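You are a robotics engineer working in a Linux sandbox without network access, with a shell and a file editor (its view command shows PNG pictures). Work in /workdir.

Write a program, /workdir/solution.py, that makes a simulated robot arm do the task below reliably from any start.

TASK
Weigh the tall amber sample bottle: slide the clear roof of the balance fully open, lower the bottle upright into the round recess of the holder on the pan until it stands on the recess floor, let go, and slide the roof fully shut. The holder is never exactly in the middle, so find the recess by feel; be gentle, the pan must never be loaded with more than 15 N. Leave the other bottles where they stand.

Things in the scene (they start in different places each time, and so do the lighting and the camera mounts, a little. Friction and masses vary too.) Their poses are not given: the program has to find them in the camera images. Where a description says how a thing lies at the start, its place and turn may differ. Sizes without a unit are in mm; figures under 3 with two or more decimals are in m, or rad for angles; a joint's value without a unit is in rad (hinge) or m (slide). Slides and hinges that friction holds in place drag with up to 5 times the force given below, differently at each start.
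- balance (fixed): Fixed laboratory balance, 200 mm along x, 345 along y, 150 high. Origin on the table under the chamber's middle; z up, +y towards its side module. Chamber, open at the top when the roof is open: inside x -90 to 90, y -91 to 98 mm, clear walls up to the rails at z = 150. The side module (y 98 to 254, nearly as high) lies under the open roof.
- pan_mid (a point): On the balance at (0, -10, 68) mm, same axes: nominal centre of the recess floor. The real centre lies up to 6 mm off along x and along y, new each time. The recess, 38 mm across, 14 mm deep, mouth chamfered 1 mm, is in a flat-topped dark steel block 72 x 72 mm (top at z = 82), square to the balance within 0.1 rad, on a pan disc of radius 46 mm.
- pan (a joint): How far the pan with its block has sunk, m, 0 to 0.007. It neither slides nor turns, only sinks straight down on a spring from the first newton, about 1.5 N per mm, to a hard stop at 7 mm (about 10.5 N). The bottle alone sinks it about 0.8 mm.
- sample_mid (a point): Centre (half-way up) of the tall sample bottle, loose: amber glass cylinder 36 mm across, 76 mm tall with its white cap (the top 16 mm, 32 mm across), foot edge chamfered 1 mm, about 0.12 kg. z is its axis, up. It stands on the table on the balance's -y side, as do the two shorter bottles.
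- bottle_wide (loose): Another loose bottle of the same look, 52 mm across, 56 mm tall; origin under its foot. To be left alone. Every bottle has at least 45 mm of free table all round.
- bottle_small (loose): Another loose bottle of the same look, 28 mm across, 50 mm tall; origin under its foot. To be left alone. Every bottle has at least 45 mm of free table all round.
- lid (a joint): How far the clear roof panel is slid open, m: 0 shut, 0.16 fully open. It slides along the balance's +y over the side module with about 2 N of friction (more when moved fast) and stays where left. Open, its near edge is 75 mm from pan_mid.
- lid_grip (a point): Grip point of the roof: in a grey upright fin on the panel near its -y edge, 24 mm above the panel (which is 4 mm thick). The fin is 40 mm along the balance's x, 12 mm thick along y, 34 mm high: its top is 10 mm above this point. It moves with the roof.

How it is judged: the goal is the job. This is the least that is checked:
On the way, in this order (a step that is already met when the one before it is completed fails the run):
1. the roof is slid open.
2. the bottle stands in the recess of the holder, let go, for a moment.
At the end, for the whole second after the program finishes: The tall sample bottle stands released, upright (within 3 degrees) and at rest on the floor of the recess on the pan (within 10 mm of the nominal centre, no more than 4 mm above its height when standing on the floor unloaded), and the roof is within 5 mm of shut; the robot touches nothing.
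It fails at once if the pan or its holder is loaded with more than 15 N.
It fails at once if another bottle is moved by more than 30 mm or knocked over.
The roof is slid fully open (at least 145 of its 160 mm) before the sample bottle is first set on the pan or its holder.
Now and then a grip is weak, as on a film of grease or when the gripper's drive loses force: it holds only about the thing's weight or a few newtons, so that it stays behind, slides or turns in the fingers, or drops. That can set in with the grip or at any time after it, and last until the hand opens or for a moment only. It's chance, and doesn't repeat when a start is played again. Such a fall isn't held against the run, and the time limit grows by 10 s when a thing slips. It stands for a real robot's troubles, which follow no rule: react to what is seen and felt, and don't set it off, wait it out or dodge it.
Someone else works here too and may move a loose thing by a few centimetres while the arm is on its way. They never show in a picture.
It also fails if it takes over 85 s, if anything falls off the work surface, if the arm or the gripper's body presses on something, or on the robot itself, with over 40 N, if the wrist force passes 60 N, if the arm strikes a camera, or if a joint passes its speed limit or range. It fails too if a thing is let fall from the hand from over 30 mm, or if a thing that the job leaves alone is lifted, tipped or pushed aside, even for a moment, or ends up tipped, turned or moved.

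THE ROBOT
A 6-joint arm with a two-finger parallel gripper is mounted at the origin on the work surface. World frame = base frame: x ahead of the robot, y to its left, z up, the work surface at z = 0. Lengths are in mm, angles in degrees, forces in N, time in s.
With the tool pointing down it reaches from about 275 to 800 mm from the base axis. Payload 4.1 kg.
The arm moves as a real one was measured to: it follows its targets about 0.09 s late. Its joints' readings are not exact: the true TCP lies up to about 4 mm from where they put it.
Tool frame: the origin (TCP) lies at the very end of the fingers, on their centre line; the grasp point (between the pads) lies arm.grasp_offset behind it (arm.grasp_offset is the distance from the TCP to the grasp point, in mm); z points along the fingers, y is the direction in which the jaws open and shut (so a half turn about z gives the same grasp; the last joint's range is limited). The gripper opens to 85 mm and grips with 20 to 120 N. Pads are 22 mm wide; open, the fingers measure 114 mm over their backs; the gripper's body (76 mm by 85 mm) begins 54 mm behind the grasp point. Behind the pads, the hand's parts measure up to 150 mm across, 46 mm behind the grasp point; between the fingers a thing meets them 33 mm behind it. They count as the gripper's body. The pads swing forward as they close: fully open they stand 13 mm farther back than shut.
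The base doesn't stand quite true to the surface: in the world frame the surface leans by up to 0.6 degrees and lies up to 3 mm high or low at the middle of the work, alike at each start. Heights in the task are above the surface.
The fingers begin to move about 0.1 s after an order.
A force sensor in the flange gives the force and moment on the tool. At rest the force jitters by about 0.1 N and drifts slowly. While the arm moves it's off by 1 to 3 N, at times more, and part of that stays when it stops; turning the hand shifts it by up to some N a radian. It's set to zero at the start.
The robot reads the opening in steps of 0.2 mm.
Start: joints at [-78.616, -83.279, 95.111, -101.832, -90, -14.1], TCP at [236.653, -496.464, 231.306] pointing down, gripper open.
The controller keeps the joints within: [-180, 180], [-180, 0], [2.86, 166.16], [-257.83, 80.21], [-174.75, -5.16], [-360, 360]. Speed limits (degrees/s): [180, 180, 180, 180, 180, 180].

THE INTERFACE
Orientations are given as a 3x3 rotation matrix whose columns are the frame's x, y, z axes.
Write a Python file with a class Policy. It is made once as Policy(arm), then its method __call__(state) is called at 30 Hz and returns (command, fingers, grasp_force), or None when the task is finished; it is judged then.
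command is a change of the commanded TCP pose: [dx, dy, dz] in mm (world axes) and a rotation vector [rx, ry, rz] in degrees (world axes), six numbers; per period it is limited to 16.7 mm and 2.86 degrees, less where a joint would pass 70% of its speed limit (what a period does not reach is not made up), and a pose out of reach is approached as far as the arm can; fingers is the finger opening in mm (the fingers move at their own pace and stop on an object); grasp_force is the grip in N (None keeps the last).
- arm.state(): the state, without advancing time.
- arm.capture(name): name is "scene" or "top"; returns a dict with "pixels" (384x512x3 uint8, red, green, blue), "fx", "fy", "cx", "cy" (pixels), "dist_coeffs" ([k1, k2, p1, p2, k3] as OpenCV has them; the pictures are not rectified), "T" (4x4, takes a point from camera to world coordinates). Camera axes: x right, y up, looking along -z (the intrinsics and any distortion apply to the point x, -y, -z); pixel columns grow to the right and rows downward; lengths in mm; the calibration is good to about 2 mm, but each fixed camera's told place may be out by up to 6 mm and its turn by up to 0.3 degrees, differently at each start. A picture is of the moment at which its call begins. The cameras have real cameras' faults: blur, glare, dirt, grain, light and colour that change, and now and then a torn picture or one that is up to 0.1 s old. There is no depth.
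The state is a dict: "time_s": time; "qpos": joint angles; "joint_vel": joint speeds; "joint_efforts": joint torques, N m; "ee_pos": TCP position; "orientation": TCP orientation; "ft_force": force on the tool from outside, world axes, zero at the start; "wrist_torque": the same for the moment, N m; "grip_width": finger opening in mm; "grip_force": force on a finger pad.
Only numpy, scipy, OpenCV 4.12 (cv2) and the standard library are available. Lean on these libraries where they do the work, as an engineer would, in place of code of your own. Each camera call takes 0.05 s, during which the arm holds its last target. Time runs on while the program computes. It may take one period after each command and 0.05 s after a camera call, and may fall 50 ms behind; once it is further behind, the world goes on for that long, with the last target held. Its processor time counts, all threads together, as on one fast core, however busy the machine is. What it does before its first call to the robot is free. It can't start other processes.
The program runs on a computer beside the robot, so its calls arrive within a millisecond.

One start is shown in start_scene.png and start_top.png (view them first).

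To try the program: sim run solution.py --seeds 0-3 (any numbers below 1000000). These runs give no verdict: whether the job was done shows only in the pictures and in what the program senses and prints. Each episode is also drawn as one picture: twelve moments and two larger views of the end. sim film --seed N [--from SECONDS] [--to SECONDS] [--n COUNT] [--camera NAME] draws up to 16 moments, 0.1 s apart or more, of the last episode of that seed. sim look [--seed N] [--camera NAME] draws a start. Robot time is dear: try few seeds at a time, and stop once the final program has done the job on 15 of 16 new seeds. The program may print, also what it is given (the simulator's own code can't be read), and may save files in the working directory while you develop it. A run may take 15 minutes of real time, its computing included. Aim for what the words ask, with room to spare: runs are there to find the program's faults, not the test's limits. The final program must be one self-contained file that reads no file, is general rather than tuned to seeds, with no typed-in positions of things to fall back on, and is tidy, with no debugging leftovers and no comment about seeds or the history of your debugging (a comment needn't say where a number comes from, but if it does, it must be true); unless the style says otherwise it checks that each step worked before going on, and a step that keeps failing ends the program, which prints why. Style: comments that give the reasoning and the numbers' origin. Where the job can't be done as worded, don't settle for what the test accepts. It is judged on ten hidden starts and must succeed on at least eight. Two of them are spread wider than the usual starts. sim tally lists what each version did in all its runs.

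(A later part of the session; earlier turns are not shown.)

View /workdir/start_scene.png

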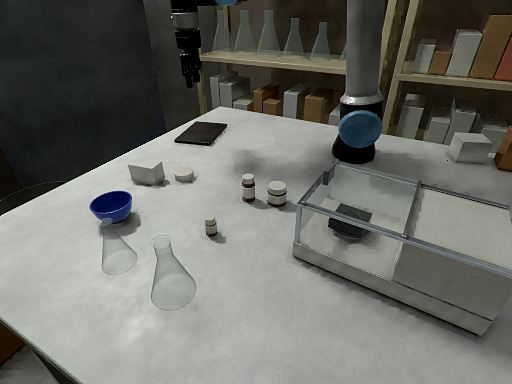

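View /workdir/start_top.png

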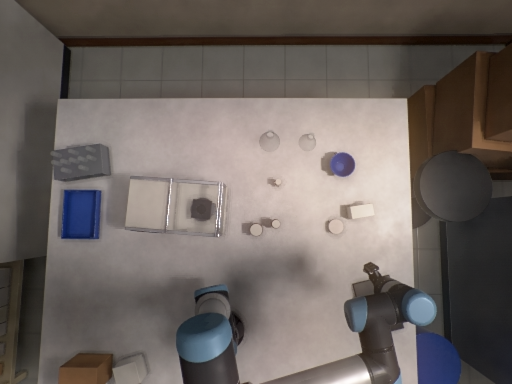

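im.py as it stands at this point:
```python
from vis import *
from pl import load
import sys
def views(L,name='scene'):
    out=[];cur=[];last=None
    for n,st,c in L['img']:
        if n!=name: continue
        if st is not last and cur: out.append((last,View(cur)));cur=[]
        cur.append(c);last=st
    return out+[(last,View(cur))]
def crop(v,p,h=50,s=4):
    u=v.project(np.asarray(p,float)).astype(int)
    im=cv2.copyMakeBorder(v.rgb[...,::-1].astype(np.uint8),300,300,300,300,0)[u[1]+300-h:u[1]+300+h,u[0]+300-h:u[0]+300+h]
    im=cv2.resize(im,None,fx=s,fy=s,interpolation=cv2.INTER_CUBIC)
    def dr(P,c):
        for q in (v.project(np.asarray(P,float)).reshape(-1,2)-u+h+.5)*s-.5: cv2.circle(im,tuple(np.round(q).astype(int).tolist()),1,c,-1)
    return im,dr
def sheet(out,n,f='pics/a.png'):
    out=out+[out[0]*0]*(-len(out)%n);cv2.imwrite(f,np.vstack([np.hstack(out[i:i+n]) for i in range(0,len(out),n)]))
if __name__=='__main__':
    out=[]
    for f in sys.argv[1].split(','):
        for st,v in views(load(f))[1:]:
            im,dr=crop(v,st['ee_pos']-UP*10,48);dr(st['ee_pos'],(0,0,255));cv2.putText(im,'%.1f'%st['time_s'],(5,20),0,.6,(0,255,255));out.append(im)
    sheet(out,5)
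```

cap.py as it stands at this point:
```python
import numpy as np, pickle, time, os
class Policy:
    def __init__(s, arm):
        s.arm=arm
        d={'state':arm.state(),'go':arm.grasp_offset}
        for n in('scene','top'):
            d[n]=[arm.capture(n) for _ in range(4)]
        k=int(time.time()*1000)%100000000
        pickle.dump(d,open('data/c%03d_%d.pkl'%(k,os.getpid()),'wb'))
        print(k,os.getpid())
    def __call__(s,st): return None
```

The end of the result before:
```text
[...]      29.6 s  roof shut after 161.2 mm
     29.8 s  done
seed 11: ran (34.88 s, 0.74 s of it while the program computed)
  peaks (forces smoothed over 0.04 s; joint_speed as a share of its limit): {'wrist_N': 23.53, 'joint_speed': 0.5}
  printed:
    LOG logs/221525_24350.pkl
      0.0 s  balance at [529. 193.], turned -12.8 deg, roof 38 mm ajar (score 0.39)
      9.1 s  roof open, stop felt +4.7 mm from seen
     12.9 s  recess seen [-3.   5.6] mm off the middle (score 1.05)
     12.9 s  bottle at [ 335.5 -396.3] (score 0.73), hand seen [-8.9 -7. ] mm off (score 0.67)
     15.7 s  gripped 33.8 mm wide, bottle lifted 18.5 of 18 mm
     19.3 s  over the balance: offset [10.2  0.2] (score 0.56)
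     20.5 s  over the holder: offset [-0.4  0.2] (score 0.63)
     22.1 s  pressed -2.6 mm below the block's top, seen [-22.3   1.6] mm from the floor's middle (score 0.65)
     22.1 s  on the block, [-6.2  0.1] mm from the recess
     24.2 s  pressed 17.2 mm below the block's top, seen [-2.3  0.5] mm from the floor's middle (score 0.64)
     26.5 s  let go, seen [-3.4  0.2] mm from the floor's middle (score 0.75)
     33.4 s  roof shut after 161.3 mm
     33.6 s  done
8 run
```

```bash
cd /workdir; cat > t3.py <<'E'
from im import *
import glob
np.set_printoptions(precision=1,suppress=True,linewidth=170)
out=[];C=heading(np.arange(0,6.28,.3))
for f in sorted(glob.glob('logs/2213*')+glob.glob('logs/221[45]*')):
    L=load(f);V=views(L)
    k=[i for i,(st,v) in enumerate(V) if st['grip_width']<36][0]
    (s0,v0),(s1,v1)=V[k-1],V[k];sh,_=finger_shift(v0,s0['ee_pos'],s0['orientation'][:,1],s0['grip_width'])
    b0,_=find_upright(v0,SAMPLE,around(s1['ee_pos']*[1,1,0],30));b1,q=find_upright(v1,SAMPLE,around(b0,12))
    e=unit((v0.eye-b0)*[1,1,0]);j=s1['orientation'][:,1];j=j*np.sign(j@e)
    print(f[-9:],'shift depth %.1f  moved by closing: along %.1f across %.1f  q %.2f jaw-sight %.0f'%(sh@e,(b1-b0)@j,np.cross(j,b1-b0)[2],q,np.degrees(np.arccos(min(1,j@e)))))
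    if f[-9:-4] in('18066','18069','23874','23983'):
      im,dr=crop(v0,s0['ee_pos']-20*UP,38,5);out.append(im)
      im,dr=crop(v1,s1['ee_pos'],38,5);out.append(im)
      for st,v in [V[k+2],V[-2],V[-1]]:
        g=st['ee_pos']-UP*35
        if v is V[-1][1]: g[2]=67
        p0,s0=find_upright(v,SAMPLE,around(g,45 if g[2]>150 else 24),False)
        im,dr=crop(v,g+35*UP,38,5);[dr(p0+18*C+z*UP,(0,255,0)) for z in(15,49)];out.append(im)
sheet(out,5)
E
python3 t3.py
```

View /workdir/pics/a.png

```text
10430.pkl shift depth -13.0  moved by closing: along 2.4 across -0.8  q 0.49 jaw-sight 4
10432.pkl shift depth -2.6  moved by closing: along 6.3 across -1.6  q 0.61 jaw-sight 11
10433.pkl shift depth 1.5  moved by closing: along 0.4 across 0.9  q 0.60 jaw-sight 39
10435.pkl shift depth -0.7  moved by closing: along 3.5 across -0.1  q 0.55 jaw-sight 24
18066.pkl shift depth -18.4  moved by closing: along 10.0 across -2.0  q 0.46 jaw-sight 1
18067.pkl shift depth -3.7  moved by closing: along 7.6 across -0.2  q 0.47 jaw-sight 28
18068.pkl shift depth -11.4  moved by closing: along 6.9 across -2.6  q 0.55 jaw-sight 35
18069.pkl shift depth -8.1  moved by closing: along 3.8 across -0.6  q 0.53 jaw-sight 6
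23673.pkl shift depth -5.1  moved by closing: along 9.2 across 0.5  q 0.55 jaw-sight 24
23874.pkl shift depth -5.7  moved by closing: along 6.6 across 0.8  q 0.49 jaw-sight 1
23983.pkl shift depth 0.0  moved by closing: along 4.1 across -0.0  q 0.62 jaw-sight 7
24350.pkl shift depth -11.3  moved by closing: along 12.3 across -1.1  q 0.59 jaw-sight 15
```

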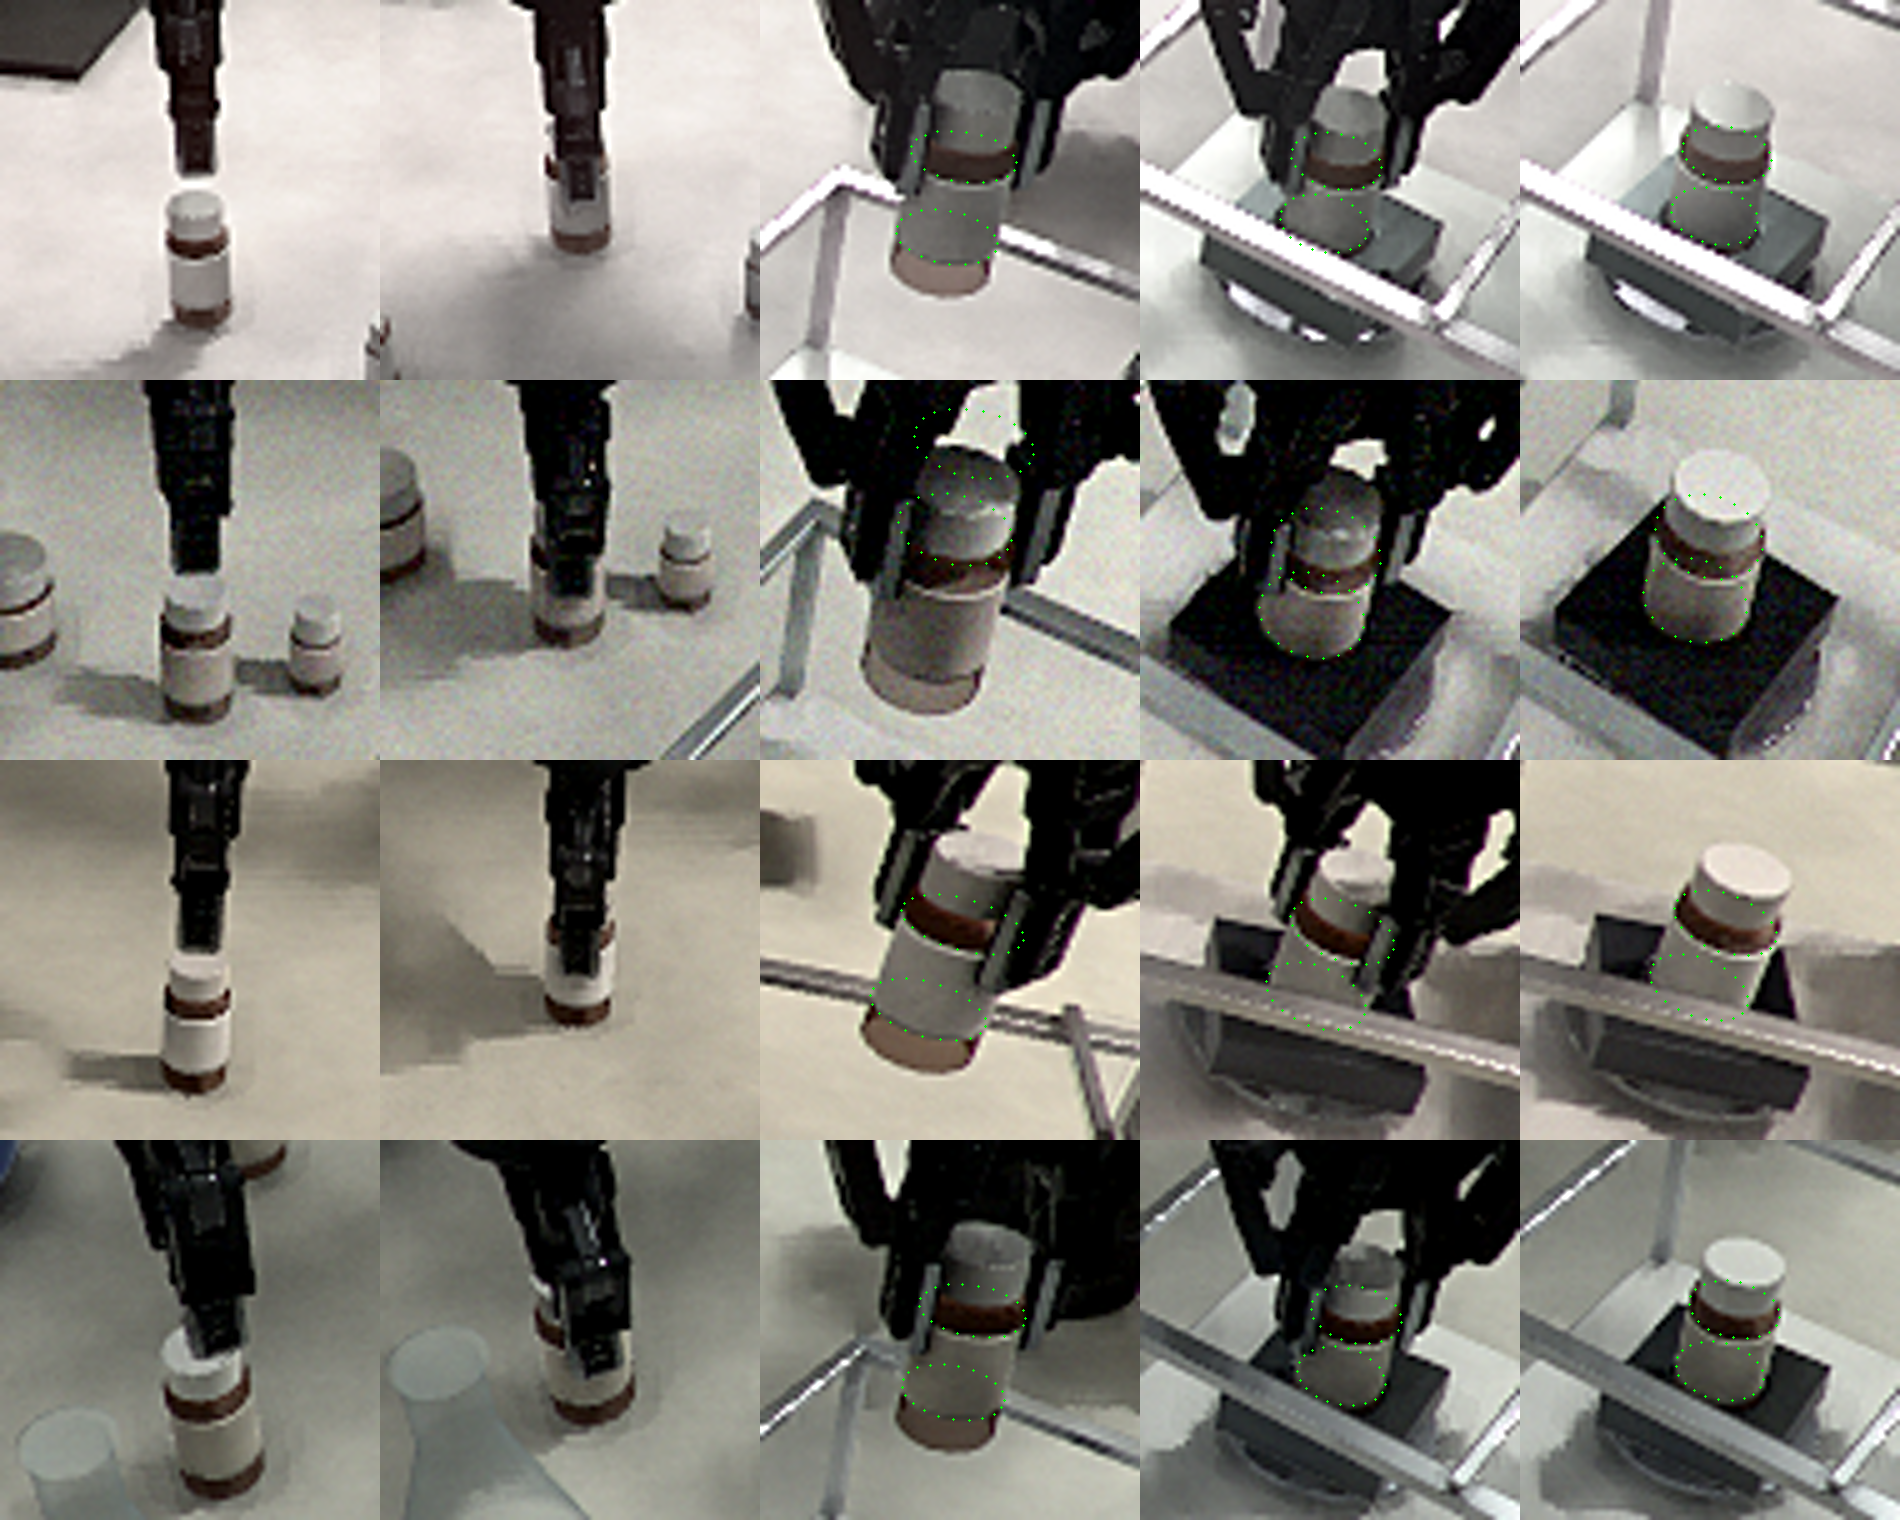

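```bash
cd /workdir; cat > t5.py <<'E'
from im import *
import glob
np.set_printoptions(precision=4,suppress=True,linewidth=170)
A=[];y=[]
for f in sorted(glob.glob('logs/2213*')+glob.glob('logs/221[45]*')):
    L=load(f);V=views(L)
    k=[i for i,(st,v) in enumerate(V) if st['grip_width']<36][0]
    (s0,v0),(s1,v1)=V[k-1],V[k]
    b0,_=find_upright(v0,SAMPLE,around(s1['ee_pos']*[1,1,0],30));b1,q=find_upright(v1,SAMPLE,around(b0,12))
    e=unit((v0.eye-b0)*[1,1,0]);j=s1['orientation'][:,1];j=j*np.sign(j@e);tan=(v0.eye[2]-30)/np.linalg.norm((v0.eye-b0)[:2])
    A.append(.6*np.array([1,b0[0]-550,b0[1]]));y.append(-.6*((b1-b0)@j)/(j@e)*tan)
    s=V[-2][0];i=[n for n,t in enumerate(L['st']) if t is s][0];z0=V[k+3][0]['ft_force'][2];sink=(L['st'][i+1]['ft_force'][2]-z0)/1.5
    d=s['ee_pos']-s1['ee_pos'];A.append([0,d[0],d[1]]);y.append(L['st'][i+1]['ee_pos'][2]-s1['ee_pos'][2]+sink-68)
A=np.array(A);y=np.array(y);p=np.linalg.lstsq(A,y,rcond=None)[0];print(p,(y-A@p).reshape(-1,2).T.round(1),y.reshape(-1,2).T.round(1),sep='\n')
E
python3 t5.py; sim run cap.py --seeds 12-35 > o.txt; python3 - <<'E'
import re,os,glob
for s,a,b in re.findall(r'seed (\d+):.*?printed:\s+(\d+) (\d+)',open('/workdir/o.txt').read(),re.S): os.rename(glob.glob(f'/workdir/data/c*_{b}.pkl')[0],f'/workdir/data/s{s}.pkl')
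E
python3 t1.py 12; cp pics/a.png pics/b.png; python3 t1.py 24
```

View /workdir/pics/b.png

View /workdir/pics/a.png

```text
[-2.0892  0.0069  0.0085]
[[ 1.2  0.5  2.5  0.3 -0.7 -2.  -0.1  0.6 -0.9 -0.2 -0.9 -0.1]
 [-0.3  0.2 -0.1 -0.4 -0.3  0.7 -0.3  2.7 -0.2 -0.4  0.6 -0.8]]
[[-1.2 -2.6 -0.3 -2.  -4.  -4.4 -3.3 -1.9 -4.  -2.8 -2.6 -4.3]
 [ 2.2  5.2  3.6  2.5  3.2  3.2  3.7  5.7  4.5  3.   1.5  5.5]]
12 [509.2  59.4] [-5.3 -1.7] -9.2 q35.0 s0.48 [([362.0, -286.0], 0.73), ([502.0, -217.0], 0.73), ([642.0, -237.0], 0.59)] 2nd 0.38 [ -90.1 -365. ] 0.04 0.61 0.14
13 [583.3  39.1] [10.8  6.3] -6.6 q35.0 s0.47 [([517.0, -187.0], 0.7), ([443.0, -319.0], 0.69), ([608.0, -202.0], 0.57)] 2nd 0.40 [ -39.7 -231.8] 0.04 0.57 0.13
14 [512.9  13. ] [-9.8 -1.9] 11.2 q15.0 s0.50 [([675.0, -170.0], 0.73), ([496.0, -333.0], 0.72), ([441.0, -189.0], 0.57)] 2nd 0.39 [ 123.1 -211.2] 0.03 0.53 0.13
15 [675.2  28.6] [-0.6 -2.4] -13.2 q17.5 s0.45 [([445.0, -163.0], 0.73), ([510.0, -317.0], 0.49), ([558.0, -263.0], 0.55)] 2nd 0.37 [-180.1 -239. ] 0.03 0.53 0.13
16 [613.7 -18.4] [-11.2 -16.8] -4.0 q0.0 s0.43 [([483.0, -198.0], 0.39), ([429.0, -138.0], 0.33), ([478.0, -269.0], 0.55)] 2nd 0.31 [-118.1 -188.5] 0.04 0.54 0.12
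17 [605.  -16.3] [-12.2   5.7] -3.4 q27.5 s0.48 [([469.0, -184.0], 0.53), ([451.0, -323.0], 0.7), ([589.0, -258.0], 0.57)] 2nd 0.32 [-125.5 -175.9] 0.03 0.61 0.16
18 [448.   43.3] [-4.9  1. ] -11.4 q22.5 s0.46 [([404.0, -238.0], 0.65), ([415.0, -151.0], 0.67), ([637.0, -203.0], 0.58)] 2nd 0.34 [  12.8 -284.7] 0.04 0.63 0.12
19 [634.5 133.4] [6.9 8.8] -11.4 q12.5 s0.45 [([546.0, -321.0], 0.73), ([510.0, -147.0], 0.69), ([557.0, -223.0], 0.54)] 2nd 0.41 [   2.6 -462.6] 0.04 0.57 0.15
20 [482.5 171. ] [-2.5  0. ] 0.0 q25.0 s0.41 [([513.0, -227.0], 0.76), ([416.0, -342.0], 0.69), ([567.0, -274.0], 0.66)] 2nd 0.43 [  30.4 -397.8] 0.03 0.56 0.19
21 [505.2 209.2] [13.8  4.8] -11.8 q35.0 s0.43 [([610.0, -287.0], 0.71), ([421.0, -294.0], 0.69), ([496.0, -222.0], 0.59)] 2nd 0.36 [ 203.7 -464.1] 0.04 0.57 0.17
22 [604.4 131.9] [-7.3 -3.1] 4.6 q2.5 s0.46 [([495.0, -273.0], 0.73), ([586.0, -263.0], 0.69), ([593.0, -257.0], 0.38)] 2nd 0.35 [-141.3 -394.5] 0.04 0.55 0.14
23 [687.4 104.4] [ 6.4 -6.3] -10.8 q27.5 s0.36 [([584.0, -198.0], 0.77), ([477.0, -342.0], 0.77), ([445.0, -131.0], 0.61)] 2nd 0.40 [ -44.9 -316.9] 0.04 0.54 0.17
24 [501.   24.1] [-10.1   4.9] 0.6 q27.5 s0.53 [([502.0, -173.0], 0.76), ([405.0, -331.0], 0.74), ([413.0, -327.0], 0.39)] 2nd 0.41 [  -1.3 -197.1] 0.04 0.56 0.13
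25 [574.8 120.9] [-15.1  -1.7] -3.2 q0.0 s0.45 [([371.0, -221.0], 0.7), ([410.0, -149.0], 0.7), ([633.0, -282.0], 0.55)] 2nd 0.41 [-184.1 -352.4] 0.04 0.55 0.15
26 [476.4 -22.5] [-15.2   0.8] 6.6 q20.0 s0.43 [([477.0, -169.0], 0.51), ([482.0, -333.0], 0.77), ([620.0, -246.0], 0.64)] 2nd 0.38 [ -16.7 -145.3] 0.04 0.57 0.13
27 [701.9  72.1] [ -0.9 -12.5] -4.2 q7.5 s0.37 [([539.0, -215.0], 0.69), ([457.0, -344.0], 0.66), ([521.0, -156.0], 0.46)] 2nd 0.34 [-141.5 -298.2] 0.03 0.58 0.13
28 [546.   59.8] [-4.9  1.1] -12.6 q25.0 s0.44 [([454.0, -362.0], 0.76), ([610.0, -204.0], 0.75), ([616.0, -195.0], 0.38)] 2nd 0.40 [   2.6 -431.2] 0.04 0.56 0.14
29 [629.2 106. ] [-7.2  3.3] -6.0 q0.0 s0.45 [([489.0, -222.0], 0.69), ([501.0, -325.0], 0.54), ([559.0, -268.0], 0.48)] 2nd 0.37 [-105.2 -340.8] 0.03 0.55 0.20
30 [472.6 207.7] [-9.7 -5.5] 2.8 q17.5 s0.45 [([497.0, -130.0], 0.76), ([491.0, -282.0], 0.75), ([596.0, -248.0], 0.6)] 2nd 0.41 [   7.8 -338.9] 0.03 0.59 0.17
31 [571.1 -46.9] [ 7.5 -0.1] -0.6 q35.0 s0.51 [([607.0, -335.0], 0.72), ([415.0, -201.0], 0.37), ([454.0, -335.0], 0.53)] 2nd 0.38 [  38.8 -287.5] 0.03 0.54 0.11
32 [447.8 209.5] [ 0.9 10. ] -5.2 q32.5 s0.47 [([548.0, -265.0], 0.53), ([617.0, -230.0], 0.73), ([423.0, -153.0], 0.5)] 2nd 0.40 [ 143.1 -463.1] 0.03 0.56 0.18
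33 [605.  167.4] [-2.2  2.8] -6.8 q5.0 s0.43 [([537.0, -118.0], 0.78), ([562.0, -273.0], 0.76), ([467.0, -330.0], 0.64)] 2nd 0.40 [ -33.7 -291.5] 0.03 0.54 0.17
34 [485.9 139.7] [2.5 0.2] 4.8 q20.0 s0.48 [([437.0, -201.0], 0.77), ([539.0, -233.0], 0.74), ([517.0, -160.0], 0.54)] 2nd 0.41 [ -77.1 -335.1] 0.04 0.56 0.16
35 [636.7  19.9] [-2.4 -0.6] 13.2 q30.0 s0.47 [([360.0, -435.0], 0.66), ([482.0, -192.0], 0.61), ([568.0, -215.0], 0.46)] 2nd 0.38 [-373.8 -380. ] 0.04 0.56 0.15
```

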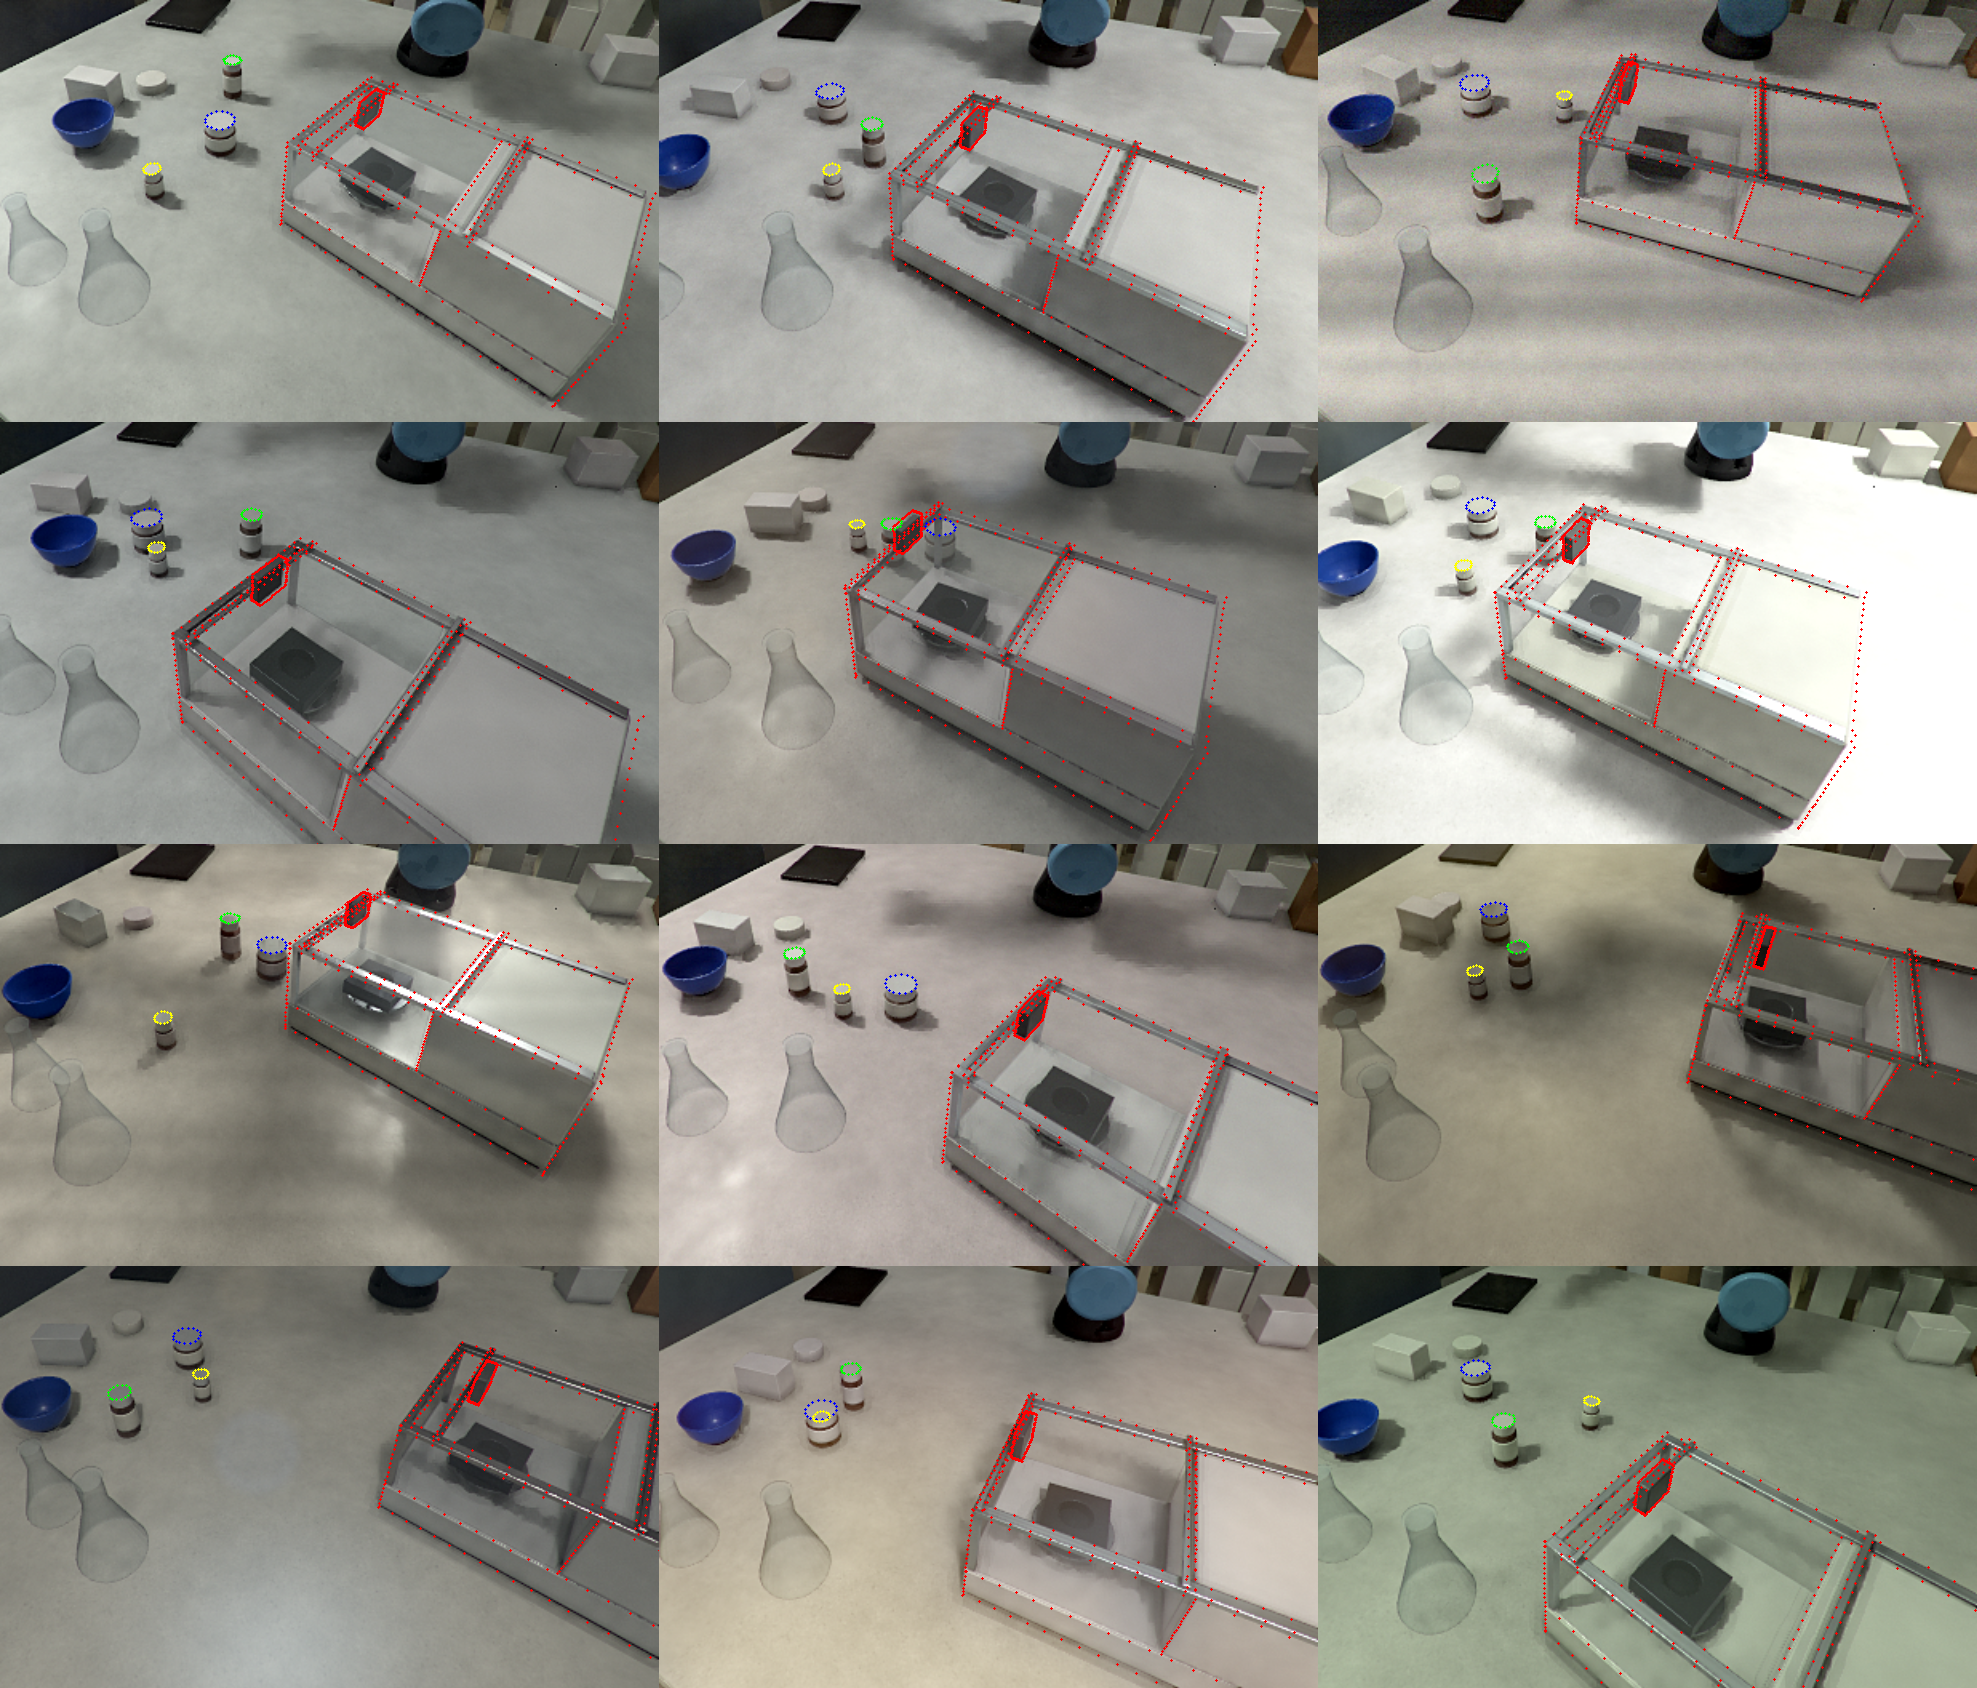

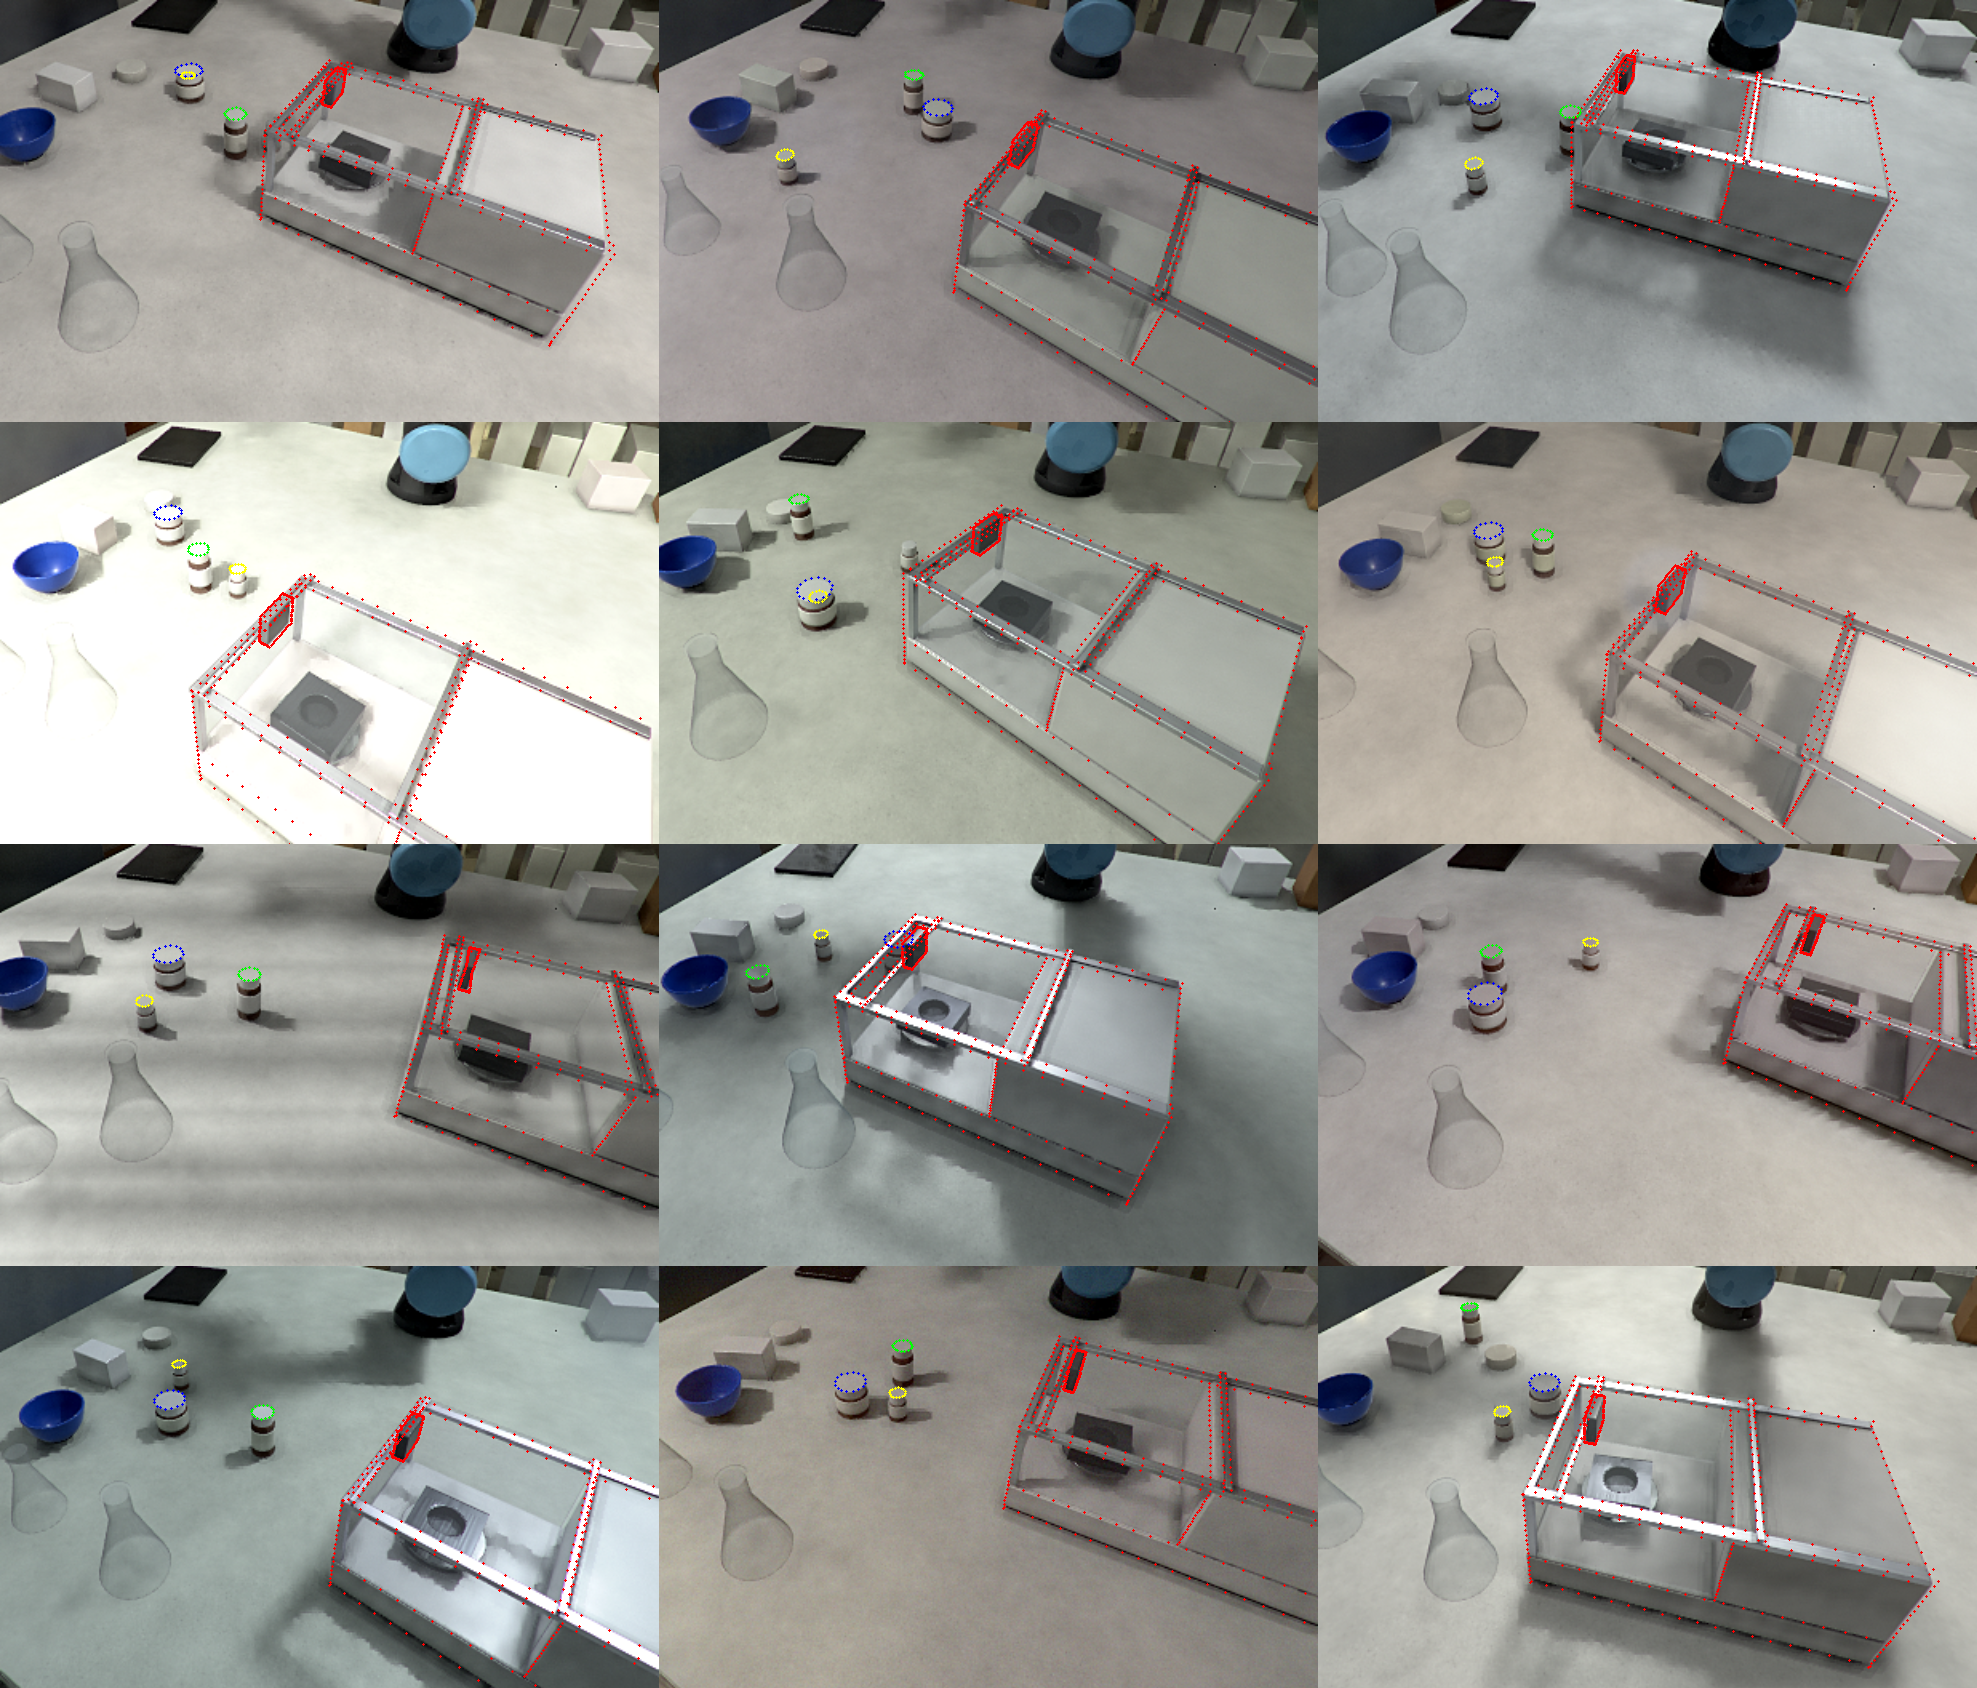

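```bash
cd /workdir; cat > t6.py <<'E'
from im import *
out=[]
for i in (16,17,26,32,24):
    d=load(f'data/s{i}.pkl');V={n:View(d[n][:3]) for n in('scene','top')};O,yaw,q,s=find_balance(V)
    p={16:(483,-198),17:(469,-184),26:(477,-169),32:(548,-265),24:(502,-173)}[i];p=np.r_[p,0.]
    out.append(crop(V['scene'],p+40*UP,32,6)[0])
    im,dr=crop(V['top'],p+40*UP,32,6);dr(p+O['top']-O['scene']+76*UP+20*heading(np.arange(0,6.28,.6)),(0,255,0));dr(np.linspace([-100,-95,150],[100,-95,150],12)@turn(yaw).T+O['top'],(0,0,255));dr(np.linspace([-100,-97,0],[100,-97,0],12)@turn(yaw).T+O['top'],(255,0,0));out.append(im)
sheet(out[::2]+out[1::2],5)
E
python3 t6.py
```

View /workdir/pics/a.png

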